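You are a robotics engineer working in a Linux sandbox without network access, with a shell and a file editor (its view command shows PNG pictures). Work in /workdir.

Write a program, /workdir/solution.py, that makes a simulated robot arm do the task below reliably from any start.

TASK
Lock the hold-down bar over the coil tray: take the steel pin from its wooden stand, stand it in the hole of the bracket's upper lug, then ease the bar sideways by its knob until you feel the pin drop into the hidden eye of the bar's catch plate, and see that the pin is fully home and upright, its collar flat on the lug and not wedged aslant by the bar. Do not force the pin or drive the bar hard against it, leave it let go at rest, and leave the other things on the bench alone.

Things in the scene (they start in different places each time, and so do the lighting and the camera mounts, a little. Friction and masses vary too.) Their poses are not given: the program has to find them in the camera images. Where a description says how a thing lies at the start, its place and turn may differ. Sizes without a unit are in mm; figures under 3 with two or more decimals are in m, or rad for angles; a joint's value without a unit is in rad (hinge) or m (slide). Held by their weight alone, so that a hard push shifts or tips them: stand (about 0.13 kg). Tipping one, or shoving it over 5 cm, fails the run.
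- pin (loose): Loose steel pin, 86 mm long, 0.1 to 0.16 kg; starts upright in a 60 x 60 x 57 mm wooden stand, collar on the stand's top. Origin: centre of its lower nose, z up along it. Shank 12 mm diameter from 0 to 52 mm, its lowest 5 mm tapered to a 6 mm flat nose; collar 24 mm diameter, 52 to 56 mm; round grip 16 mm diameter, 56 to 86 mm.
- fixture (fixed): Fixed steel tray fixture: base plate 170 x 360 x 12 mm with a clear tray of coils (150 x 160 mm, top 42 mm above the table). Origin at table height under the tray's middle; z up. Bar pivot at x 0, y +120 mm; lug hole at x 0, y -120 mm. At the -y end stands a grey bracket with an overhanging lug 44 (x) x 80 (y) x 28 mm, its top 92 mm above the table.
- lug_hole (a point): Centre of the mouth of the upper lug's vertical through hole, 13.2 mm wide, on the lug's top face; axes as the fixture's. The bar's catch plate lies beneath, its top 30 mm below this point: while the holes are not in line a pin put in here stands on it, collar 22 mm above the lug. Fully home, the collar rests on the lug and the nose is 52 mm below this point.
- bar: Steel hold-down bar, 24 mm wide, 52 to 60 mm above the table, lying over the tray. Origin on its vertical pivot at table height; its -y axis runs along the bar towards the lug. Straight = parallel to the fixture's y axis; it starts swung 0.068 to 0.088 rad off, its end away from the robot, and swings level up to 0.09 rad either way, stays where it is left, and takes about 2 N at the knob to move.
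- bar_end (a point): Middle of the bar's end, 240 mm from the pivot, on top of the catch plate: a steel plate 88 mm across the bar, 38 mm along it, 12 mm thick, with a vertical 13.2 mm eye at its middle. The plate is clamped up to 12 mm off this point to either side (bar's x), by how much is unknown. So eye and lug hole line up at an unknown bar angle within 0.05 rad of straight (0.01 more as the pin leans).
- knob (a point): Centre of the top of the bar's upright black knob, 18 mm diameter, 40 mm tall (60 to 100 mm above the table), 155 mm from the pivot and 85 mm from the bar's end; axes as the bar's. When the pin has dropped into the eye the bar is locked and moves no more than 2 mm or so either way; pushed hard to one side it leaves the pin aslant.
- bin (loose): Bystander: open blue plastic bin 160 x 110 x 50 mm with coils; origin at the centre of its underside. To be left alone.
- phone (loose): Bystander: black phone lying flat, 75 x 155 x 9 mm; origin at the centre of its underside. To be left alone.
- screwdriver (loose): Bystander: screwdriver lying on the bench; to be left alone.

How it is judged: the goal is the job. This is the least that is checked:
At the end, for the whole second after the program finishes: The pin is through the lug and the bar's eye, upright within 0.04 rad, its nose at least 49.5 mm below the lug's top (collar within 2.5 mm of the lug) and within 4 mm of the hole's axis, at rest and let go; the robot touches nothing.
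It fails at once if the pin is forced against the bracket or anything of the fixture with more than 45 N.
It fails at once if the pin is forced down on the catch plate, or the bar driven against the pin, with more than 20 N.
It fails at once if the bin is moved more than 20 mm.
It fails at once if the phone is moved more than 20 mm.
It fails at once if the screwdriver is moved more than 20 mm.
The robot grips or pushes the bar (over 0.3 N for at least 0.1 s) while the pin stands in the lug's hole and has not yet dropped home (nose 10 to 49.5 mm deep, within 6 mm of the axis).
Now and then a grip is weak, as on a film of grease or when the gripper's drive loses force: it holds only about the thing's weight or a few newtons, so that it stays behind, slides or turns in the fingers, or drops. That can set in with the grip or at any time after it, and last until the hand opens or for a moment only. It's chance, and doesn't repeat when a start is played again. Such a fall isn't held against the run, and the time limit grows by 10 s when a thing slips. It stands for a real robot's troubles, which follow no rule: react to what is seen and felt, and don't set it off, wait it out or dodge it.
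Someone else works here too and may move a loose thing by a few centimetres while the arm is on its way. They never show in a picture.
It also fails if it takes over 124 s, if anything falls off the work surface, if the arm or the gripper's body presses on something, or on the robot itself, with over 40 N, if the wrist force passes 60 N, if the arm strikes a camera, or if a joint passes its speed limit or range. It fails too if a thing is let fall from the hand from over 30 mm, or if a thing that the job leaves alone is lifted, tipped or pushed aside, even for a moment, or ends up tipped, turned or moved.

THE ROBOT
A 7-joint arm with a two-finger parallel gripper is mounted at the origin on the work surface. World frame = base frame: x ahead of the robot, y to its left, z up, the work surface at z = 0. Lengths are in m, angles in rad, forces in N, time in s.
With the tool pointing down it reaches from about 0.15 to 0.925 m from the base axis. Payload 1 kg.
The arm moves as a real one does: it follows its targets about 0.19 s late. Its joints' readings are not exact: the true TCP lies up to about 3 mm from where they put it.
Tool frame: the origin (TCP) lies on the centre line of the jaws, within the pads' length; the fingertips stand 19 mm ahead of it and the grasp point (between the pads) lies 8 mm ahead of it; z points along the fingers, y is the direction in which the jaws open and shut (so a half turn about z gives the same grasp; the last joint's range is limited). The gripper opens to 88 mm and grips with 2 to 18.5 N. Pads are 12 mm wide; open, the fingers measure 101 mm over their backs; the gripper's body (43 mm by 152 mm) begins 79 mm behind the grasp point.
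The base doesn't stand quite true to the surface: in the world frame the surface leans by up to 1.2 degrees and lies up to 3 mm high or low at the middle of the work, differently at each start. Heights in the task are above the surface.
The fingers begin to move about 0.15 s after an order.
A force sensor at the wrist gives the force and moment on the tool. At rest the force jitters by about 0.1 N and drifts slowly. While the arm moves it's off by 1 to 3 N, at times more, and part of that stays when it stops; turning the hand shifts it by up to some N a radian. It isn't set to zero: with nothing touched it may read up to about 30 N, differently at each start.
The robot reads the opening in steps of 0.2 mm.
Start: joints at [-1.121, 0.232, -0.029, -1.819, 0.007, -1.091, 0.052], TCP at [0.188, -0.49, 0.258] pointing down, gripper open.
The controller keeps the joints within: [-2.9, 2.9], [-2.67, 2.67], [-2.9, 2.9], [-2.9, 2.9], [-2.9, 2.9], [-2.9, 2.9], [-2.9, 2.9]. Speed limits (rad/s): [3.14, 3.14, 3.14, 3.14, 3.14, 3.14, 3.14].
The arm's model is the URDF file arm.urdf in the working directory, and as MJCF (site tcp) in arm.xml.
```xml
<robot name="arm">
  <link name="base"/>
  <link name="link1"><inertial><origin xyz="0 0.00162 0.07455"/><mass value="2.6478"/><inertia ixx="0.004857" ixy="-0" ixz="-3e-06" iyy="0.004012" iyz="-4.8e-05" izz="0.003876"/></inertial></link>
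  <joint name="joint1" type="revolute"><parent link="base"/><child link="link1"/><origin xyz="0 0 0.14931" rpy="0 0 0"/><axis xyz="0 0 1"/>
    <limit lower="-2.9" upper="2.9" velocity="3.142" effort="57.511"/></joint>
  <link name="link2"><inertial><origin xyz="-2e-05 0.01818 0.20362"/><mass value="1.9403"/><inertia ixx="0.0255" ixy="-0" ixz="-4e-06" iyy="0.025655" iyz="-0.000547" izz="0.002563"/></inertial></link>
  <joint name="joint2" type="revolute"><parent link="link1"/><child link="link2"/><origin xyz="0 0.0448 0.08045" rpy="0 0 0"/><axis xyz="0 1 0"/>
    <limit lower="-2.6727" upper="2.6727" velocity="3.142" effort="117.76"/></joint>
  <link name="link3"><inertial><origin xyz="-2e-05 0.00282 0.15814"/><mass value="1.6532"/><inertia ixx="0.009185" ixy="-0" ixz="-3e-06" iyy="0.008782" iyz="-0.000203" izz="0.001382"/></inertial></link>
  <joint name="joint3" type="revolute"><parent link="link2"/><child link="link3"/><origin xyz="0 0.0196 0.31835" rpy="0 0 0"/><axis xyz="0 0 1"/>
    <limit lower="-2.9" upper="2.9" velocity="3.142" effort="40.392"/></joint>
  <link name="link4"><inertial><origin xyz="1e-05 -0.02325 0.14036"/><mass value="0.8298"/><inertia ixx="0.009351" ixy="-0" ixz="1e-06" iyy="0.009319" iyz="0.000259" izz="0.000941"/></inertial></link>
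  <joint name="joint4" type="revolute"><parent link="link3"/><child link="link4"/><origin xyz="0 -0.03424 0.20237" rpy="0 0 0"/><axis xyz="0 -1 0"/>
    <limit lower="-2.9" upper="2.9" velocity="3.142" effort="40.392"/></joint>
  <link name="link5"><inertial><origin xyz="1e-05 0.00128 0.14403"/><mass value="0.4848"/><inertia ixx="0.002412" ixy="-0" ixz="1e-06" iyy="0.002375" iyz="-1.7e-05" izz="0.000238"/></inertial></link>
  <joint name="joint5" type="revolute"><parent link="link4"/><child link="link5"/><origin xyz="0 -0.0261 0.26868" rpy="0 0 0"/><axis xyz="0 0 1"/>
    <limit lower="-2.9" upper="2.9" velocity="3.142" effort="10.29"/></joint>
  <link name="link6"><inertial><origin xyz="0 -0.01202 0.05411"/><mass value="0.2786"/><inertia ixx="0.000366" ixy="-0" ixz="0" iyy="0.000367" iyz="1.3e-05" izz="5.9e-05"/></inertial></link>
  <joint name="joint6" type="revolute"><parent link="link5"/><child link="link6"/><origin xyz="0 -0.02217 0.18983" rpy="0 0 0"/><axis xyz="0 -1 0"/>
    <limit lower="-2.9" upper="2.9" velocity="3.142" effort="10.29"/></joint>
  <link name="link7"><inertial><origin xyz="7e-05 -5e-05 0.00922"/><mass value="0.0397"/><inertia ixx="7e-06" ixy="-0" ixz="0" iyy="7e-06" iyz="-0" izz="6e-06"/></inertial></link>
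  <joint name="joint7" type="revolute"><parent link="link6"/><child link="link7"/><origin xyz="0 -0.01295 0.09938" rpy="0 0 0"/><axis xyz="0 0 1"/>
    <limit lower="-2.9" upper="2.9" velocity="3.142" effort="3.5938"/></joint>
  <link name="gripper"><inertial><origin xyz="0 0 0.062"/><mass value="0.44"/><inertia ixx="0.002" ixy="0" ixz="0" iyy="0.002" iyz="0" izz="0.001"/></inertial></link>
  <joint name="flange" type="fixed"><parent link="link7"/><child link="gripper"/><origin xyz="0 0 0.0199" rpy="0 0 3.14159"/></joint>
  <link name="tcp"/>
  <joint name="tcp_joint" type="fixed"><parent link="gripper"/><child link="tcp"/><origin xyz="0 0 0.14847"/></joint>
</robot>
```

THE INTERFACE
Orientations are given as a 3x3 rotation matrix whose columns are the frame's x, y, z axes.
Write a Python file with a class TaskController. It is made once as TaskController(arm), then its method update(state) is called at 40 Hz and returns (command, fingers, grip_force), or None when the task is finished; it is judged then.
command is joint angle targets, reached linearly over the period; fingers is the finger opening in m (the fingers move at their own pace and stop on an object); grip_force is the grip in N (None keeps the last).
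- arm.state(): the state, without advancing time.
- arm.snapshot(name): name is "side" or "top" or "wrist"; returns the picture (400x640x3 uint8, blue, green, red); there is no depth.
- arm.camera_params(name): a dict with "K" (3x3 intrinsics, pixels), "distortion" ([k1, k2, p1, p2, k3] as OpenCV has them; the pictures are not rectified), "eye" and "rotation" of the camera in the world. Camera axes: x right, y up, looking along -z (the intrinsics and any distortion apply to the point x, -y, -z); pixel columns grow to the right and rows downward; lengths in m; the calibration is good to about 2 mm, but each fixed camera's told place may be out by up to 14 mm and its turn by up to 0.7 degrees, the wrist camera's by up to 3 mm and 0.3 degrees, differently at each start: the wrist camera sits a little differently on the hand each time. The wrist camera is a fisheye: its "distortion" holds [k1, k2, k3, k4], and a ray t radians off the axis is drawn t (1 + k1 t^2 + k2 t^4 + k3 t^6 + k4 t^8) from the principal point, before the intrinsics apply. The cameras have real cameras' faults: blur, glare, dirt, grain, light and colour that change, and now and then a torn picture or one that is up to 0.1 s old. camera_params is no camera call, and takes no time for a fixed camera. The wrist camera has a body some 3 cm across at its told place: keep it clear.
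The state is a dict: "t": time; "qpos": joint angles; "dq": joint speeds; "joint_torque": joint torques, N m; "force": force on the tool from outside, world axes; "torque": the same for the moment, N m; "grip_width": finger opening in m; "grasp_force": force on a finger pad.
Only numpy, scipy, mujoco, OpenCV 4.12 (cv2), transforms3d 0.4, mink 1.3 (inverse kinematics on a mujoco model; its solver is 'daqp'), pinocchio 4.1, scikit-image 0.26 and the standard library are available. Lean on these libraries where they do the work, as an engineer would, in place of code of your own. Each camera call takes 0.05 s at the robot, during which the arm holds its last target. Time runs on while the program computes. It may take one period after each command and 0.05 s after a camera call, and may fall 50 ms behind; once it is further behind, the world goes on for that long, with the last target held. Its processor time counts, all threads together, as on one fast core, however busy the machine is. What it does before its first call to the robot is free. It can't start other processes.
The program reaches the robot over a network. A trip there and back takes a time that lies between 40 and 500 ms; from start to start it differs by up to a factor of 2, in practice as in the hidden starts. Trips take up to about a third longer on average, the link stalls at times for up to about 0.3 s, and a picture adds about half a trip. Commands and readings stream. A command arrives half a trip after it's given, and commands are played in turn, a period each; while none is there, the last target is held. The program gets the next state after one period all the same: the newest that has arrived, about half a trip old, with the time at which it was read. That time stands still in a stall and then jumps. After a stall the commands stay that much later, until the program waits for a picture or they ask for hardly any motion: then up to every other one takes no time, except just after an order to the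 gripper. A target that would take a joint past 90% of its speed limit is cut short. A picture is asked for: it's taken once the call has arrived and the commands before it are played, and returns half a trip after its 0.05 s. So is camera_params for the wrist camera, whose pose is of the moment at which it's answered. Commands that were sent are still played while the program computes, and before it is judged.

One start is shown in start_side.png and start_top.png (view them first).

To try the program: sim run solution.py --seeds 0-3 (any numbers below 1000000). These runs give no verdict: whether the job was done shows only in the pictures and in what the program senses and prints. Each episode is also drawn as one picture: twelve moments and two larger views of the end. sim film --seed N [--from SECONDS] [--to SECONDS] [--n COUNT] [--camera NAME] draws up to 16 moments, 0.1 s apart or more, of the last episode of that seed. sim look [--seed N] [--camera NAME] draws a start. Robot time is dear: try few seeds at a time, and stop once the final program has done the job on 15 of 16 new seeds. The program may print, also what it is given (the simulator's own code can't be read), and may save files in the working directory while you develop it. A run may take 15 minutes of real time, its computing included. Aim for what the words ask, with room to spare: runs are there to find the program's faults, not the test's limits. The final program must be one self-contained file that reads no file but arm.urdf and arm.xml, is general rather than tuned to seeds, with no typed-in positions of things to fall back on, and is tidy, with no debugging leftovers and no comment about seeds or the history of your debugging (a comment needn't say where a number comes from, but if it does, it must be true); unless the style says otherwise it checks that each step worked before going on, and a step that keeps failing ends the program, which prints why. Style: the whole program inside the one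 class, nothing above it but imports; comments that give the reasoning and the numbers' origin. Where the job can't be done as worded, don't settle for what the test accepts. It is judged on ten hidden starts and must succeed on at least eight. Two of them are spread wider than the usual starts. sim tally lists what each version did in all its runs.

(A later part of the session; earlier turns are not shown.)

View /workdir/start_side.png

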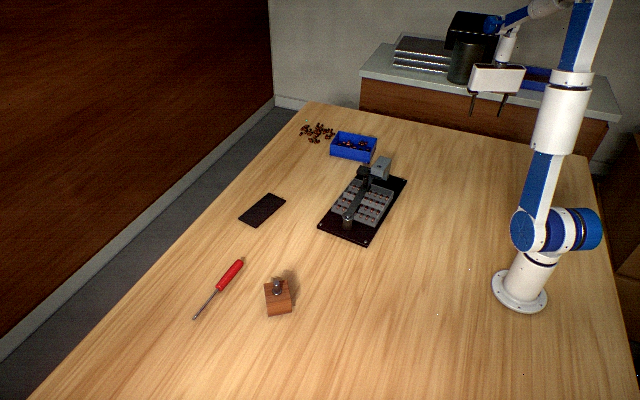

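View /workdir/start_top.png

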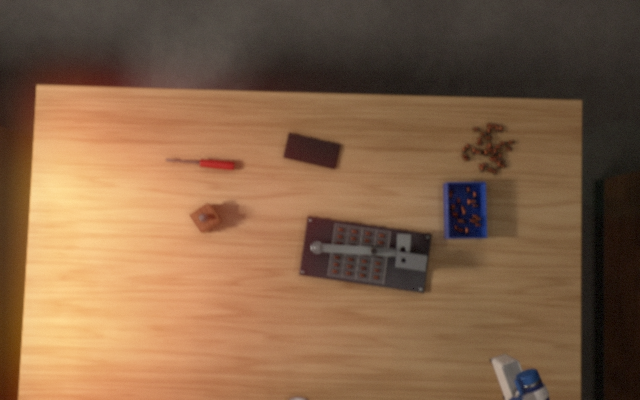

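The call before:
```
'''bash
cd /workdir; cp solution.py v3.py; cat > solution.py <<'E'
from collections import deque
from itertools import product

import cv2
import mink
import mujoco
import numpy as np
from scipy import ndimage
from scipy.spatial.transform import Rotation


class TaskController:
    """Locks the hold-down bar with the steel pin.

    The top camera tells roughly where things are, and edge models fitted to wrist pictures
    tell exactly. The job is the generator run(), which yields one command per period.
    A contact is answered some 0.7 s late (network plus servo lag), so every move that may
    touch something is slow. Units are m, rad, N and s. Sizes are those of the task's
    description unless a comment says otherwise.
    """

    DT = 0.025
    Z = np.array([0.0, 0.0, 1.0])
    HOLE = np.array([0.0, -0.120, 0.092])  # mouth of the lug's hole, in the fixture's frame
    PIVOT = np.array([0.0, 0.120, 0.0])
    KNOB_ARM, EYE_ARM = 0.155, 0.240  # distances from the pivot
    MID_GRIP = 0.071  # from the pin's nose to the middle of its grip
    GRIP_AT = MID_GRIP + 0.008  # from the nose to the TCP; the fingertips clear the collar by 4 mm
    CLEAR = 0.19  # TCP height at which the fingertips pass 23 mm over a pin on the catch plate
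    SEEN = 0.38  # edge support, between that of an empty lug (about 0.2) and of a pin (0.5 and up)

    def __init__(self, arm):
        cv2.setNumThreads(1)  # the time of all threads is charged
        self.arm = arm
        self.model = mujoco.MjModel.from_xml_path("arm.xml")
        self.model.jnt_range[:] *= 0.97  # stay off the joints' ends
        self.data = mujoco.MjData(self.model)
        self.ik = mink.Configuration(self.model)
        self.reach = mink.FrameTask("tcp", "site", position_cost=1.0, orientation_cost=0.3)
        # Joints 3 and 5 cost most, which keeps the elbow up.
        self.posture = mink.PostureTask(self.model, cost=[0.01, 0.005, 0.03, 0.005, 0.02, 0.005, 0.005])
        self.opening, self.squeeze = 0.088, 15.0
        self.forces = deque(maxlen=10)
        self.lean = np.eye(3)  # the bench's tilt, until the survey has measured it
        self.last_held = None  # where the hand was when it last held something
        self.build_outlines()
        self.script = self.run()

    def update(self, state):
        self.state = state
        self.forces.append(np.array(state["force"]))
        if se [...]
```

```text
d/r_80649.pkl
9 [-0.0044  0.0217  0.0441] [-0.2215 -0.9736  0.0559] 0.43487122755655405 1.0896241664886475
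d/r_86061.pkl
9 [ 0.0207 -0.0533  0.0406] [-0.1068  0.9868  0.1221] 0.2936964233833911 0.9942984580993652
d/r_32551.pkl
9 [0.0187 0.0895 0.0481] [-0.0305 -0.9934  0.1102] 0.3075960693160572 1.1327905654907227
11 [-0.1053  0.379   0.0168] [-0.4815 -0.8691 -0.1129] 0.17176991199743138 1.0983078479766846
13 [-0.4457 -0.3896 -0.0136] [ 0.3273 -0.8961  0.2999] 0.09174768129768132 1.0610859394073486
d/r_9101.pkl
9 [-0.0965  0.3685  0.0071] [-0.2142  0.9716  0.1002] 0.5408282209533284 1.3182883262634277
seed 11: ran (62.3 s, 2.18 s of it while the program computed)
  peaks (forces smoothed over 0.04 s; joint_speed as a share of its limit): {'wrist_N': 10.55, 'joint_speed': 0.69}
  printed:
      5.0 v0 fit_fixture [ 0.5908 -0.066  -0.0046 -0.0098 -0.0012 -0.2795  0.0721  0.01    0.      0.     -0.     -0.      0.      0.    ] | 0.8139
      5.0 v0 fit_fixture [ 0.5796 -0.1049 -0.0046 -0.0043 -0.0025  2.8611  0.0952 -0.0042  0.      0.     -0.     -0.      0.      0.    ] | 0.5063
     11.0 v2 fit_fixture [ 0.5927 -0.0643 -0.0054 -0.0041 -0.0046 -0.2707  0.0711  0.0102  0.0008 -0.0014  0.0008  0.0022  0.0017  0.0107] | 0.7802
     14.8 v3 fit_stand [ 0.4365  0.2049 -0.0039] | 0.6826
     16.7 v4 fit_stand [ 0.4368  0.2041 -0.0033] | 0.7008
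     18.5 v5 fit_stand [ 0.437   0.2047 -0.0031] | 0.7105
     21.9 v6 held_pin [0.4362 0.2046 0.0289] | [-0.0036  0.0056  1.    ] | 0.6963
     26.5 v7 fit_bar [ 0.5595 -0.179   0.0873] | 0.0711 | 0.8274
     26.5 v7 held_pin [ 0.5598 -0.1792  0.1181] | [-0.0071  0.0103  0.9999] | 0.6609
     32.0 v7 lower None
     33.3 v8 held_pin [ 0.5592 -0.1789  0.0733] | [-0.002   0.0013  1.    ] | 0.6462
     36.6 v8 lower None
     39.7 v9 fit_bar [ 0.5591 -0.1796  0.0874] | 0.0711 | 0.7690
     39.7 v9 pin_in_lug 0.0323 | 0.0100 | 0.6904
     48.6 v9 sweep -0.0508
     52.7 v9 sweep -0.0120
     57.8 v10 fit_bar [ 0.5623 -0.1797  0.087 ] | -0.0407 | 0.7140
     60.6 v11 fit_bar [ 0.5591 -0.1796  0.0868] | -0.0419 | 0.7816
     60.6 v11 pin_in_lug 0.0522 | 0.0039 | 0.6508
    Pin 52.2 mm deep, leaning 0.004 rad; eye 0.1 mm off the hole.
    The bar is locked.
    saved d/r_78328.pkl
seed 12: ran (59.0 s, 1.93 s of it while the program computed)
  peaks (forces smoothed over 0.04 s; joint_speed as a share of its limit): {'wrist_N': 9.56, 'joint_speed': 0.73}
  printed:
      4.8 v0 fit_fixture [ 0.6177 -0.0905  0.0032 -0.0054 -0.0059 -0.1907  0.0758 -0.0069  0.      0.      0.     -0.      0.      0.    ] | 0.7800
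      4.8 v0 fit_fixture [ 0.6103 -0.1289  0.0036 -0.0153 -0.0036  2.9521  0.0917 -0.0028  0.      0.      0.     -0.      0.      0.    ] | 0.4738
     10.7 v2 fit_fixture [ 0.6159 -0.0905  0.0005 -0.0068 -0.0077 -0.1836  0.0751 -0.0065 -0.0021 -0.001   0.0025  0.0012 -0.0036  0.0076] | 0.7562
     14.3 v3 fit_stand [0.5553 0.3234 0.0003] | 0.7296
     16.2 v4 fit_stand [0.5556 0.323  0.0006] | 0.7034
     17.9 v5 fit_stand [0.5559 0.3231 0.0009] | 0.6564
     21.1 v6 held_pin [0.5554 0.3234 0.0326] | [-0.0127  0.0118  0.9998] | 0.6612
     26.1 v7 fit_bar [ 0.5927 -0.2074  0.0933] | 0.0766 | 0.7591
     26.1 v7 held_pin [ 0.5931 -0.2076  0.1247] | [-0.0078  0.0131  0.9999] | 0.6605
     31.4 v7 lower None
     32.6 v8 held_pin [ 0.5915 -0.2069  0.0794] | [0.0061 0.0007 1.    ] | 0.5559
     35.7 v8 lower None
     38.7 v9 fit_bar [ 0.5926 -0.2076  0.0937] | 0.0751 | 0.6957
     38.7 v9 pin_in_lug 0.0335 | 0.0040 | 0.6904
     45.9 v9 sweep 0.0152
     49.8 v9 sweep 0.0544
     54.6 v10 fit_bar [ 0.5952 -0.2078  0.0923] | 0.0282 | 0.6608
     57.3 v11 fit_bar [ 0.5925 -0.2078  0.093 ] | 0.0276 | 0.7345
     57.3 v11 pin_in_lug 0.0514 | 0.0147 | 0.6415
    Pin 51.4 mm deep, leaning 0.015 rad; eye 0.1 mm off the hole.
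    The bar is locked.
    saved d/r_12405.pkl
seed 13: ran (63.05 s, 2.02 s of it while the program computed)
  peaks (forces smoothed over 0.04 s; joint_speed as a share of its limit): {'wrist_N': 10.39, 'joint_speed': 0.74}
  printed:
      4.8 v0 fit_fixture [ 0.5772 -0.1223  0.0006  0.0041  0.014  -0.1403  0.0699  0.0101  0.     -0.      0.      0.     -0.     -0.    ] | 0.8428
      4.8 v0 fit_fixture [ 0.5718 -0.1605  0.0008 -0.0124  0.0157  3.0037  0.0978  0.0097  0.      0.      0.      0.      0.      0.    ] | 0.4677
     11.1 v2 fit_fixture [ 0.5763 -0.1199 -0.0002  0.0076  0.0173 -0.1385  0.0693  0.01   -0.0002 -0.0016  0.0012 -0.0028  0.0019  0.0033] | 0.7800
     14.9 v3 fit_stand [0.5222 0.2989 0.0072] | 0.7723
     16.8 v4 fit_stand [0.5228 0.2983 0.0079] | 0.6692
     18.6 v5 fit_stand [0.5224 0.2991 0.0071] | 0.6736
     22.0 v6 held_pin [0.5224 0.2984 0.0393] | [ 0.0162 -0.0021  0.9999] | 0.6968
     27.2 v7 fit_bar [ 0.5614 -0.239   0.0912] | 0.0711 | 0.8129
     27.2 v7 held_pin [ 0.5614 -0.2393  0.1221] | [ 0.0166 -0.0042  0.9999] | 0.6870
     32.6 v7 lower None
     33.9 v8 held_pin [ 0.5606 -0.2388  0.0769] | [ 0.0206 -0.0085  0.9998] | 0.6154
     37.0 v8 lower None
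     40.2 v9 fit_bar [ 0.561  -0.2392  0.0913] | 0.0711 | 0.7638
     40.2 v9 pin_in_lug 0.0346 | 0.0067 | 0.7154
     49.9 v9 sweep -0.0595
     53.5 v9 sweep -0.0207
     58.6 v10 fit_bar [ 0.5623 -0.2397  0.0917] | -0.0419 | 0.6201
     61.4 v11 fit_bar [ 0.561  -0.2391  0.091 ] | -0.0431 | 0.7758
     61.4 v11 pin_in_lug 0.0518 | 0.0081 | 0.6539
    Pin 51.8 mm deep, leaning 0.008 rad; eye 0.3 mm off the hole.
    The bar is locked.
    saved d/r_41462.pkl
seed 14: ran (99.41 s, 2.5 s of it while the program computed)
  peaks (forces smoothed over 0.04 s; joint_speed as a share of its limit): {'wrist_N': 10.58, 'joint_speed': 0.71}
  printed:
      5.0 v0 fit_fixture [ 0.617  -0.1364  0.0006 -0.0034 -0.0031  0.2188  0.082   0.0017  0.     -0.      0.     -0.      0.     -0.    ] | 0.7915
      5.0 v0 fit_fixture [ 0.6255 -0.1745  0.001  -0.0134 -0.0057  3.3617  0.0889 -0.0014  0.      0.      0.     -0.      0.      0.    ] | 0.4982
     11.5 v2 fit_fixture [ 0.6174 -0.136  -0.0004 -0.0052 -0.0034  0.2225  0.0809  0.0014  0.0004 -0.0016  0.001  -0.0001 -0.0035  0.0035] | 0.7675
     15.1 v3 fit_stand [0.5884 0.2328 0.0005] | 0.7327
     17.0 v4 fit_stand [0.5881 0.2323 0.0001] | 0.6507
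     18.8 v5 fit_stand [0.5887 0.2327 0.001 ] | 0.5810
     22.4 v6 held_pin [0.5876 0.2327 0.0329] | [-0.002   0.0073  1.    ] | 0.6408
     27.7 v7 fit_bar [ 0.6429 -0.2526  0.0926] | 0.0812 | 0.7773
     27.7 v7 held_pin [ 0.6439 -0.2523  0.1245] | [-0.0065  0.0109  0.9999] | 0.6926
     33.1 v7 lower None
     34.4 v8 held_pin [ 0.641  -0.253   0.0779] | [0.014  0.0077 0.9999] | 0.5940
     37.6 v8 lower None
     40.7 v9 fit_bar [ 0.6426 -0.2533  0.0928] | 0.0807 | 0.7380
     40.7 v9 pin_in_lug 0.0317 | 0.0209 | 0.6652
     49.4 v9 sweep -0.0208
     53.4 v9 sweep 0.0185
     58.4 v10 fit_bar [ 0.6445 -0.2523  0.0921] | -0.0037 | 0.6461
     61.2 v11 fit_bar [ 0.6426 -0.2533  0.0924] | 0.0008 | 0.7261
     61.2 v11 pin_in_lug 0.0502 | 0.0061 | 0.6419
    Pin 50.2 mm deep, leaning 0.006 rad; eye 1.6 mm off the hole.
     67.6 v11 sweep -0.0208
     71.6 v11 sweep 0.0185
     76.8 v12 fit_bar [ 0.6444 -0.2522  0.0919] | -0.0035 | 0.6408
     79.5 v13 fit_bar [ 0.6427 -0.2532  0.0923] | -0.0044 | 0.7400
     79.5 v13 pin_in_lug 0.0499 | 0.0074 | 0.6430
    Pin 49.9 mm deep, leaning 0.007 rad; eye 0.3 mm off the hole.
     85.8 v13 sweep -0.0208
     89.8 v13 sweep 0.0184
     94.8 v14 fit_bar [ 0.6444 -0.2523  0.0919] | -0.0047 | 0.6463
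     97.7 v15 fit_bar [ 0.6426 -0.2533  0.0923] | -0.0001 | 0.7070
     97.7 v15 pin_in_lug 0.0512 | 0.0045 | 0.6461
    Pin 51.2 mm deep, leaning 0.005 rad; eye 1.4 mm off the hole.
    Stopped at 96.9 s: the pin was not seen home and upright.
    saved d/r_27080.pkl
seed 11 drawn, picture: /workdir/pics/film_33_11.png
seed 12 drawn, picture: /workdir/pics/film_33_12.png
seed 13 drawn, picture: /workdir/pics/film_33_13.png
seed 14 drawn, picture: /workdir/pics/film_33_14.png
4 run
```

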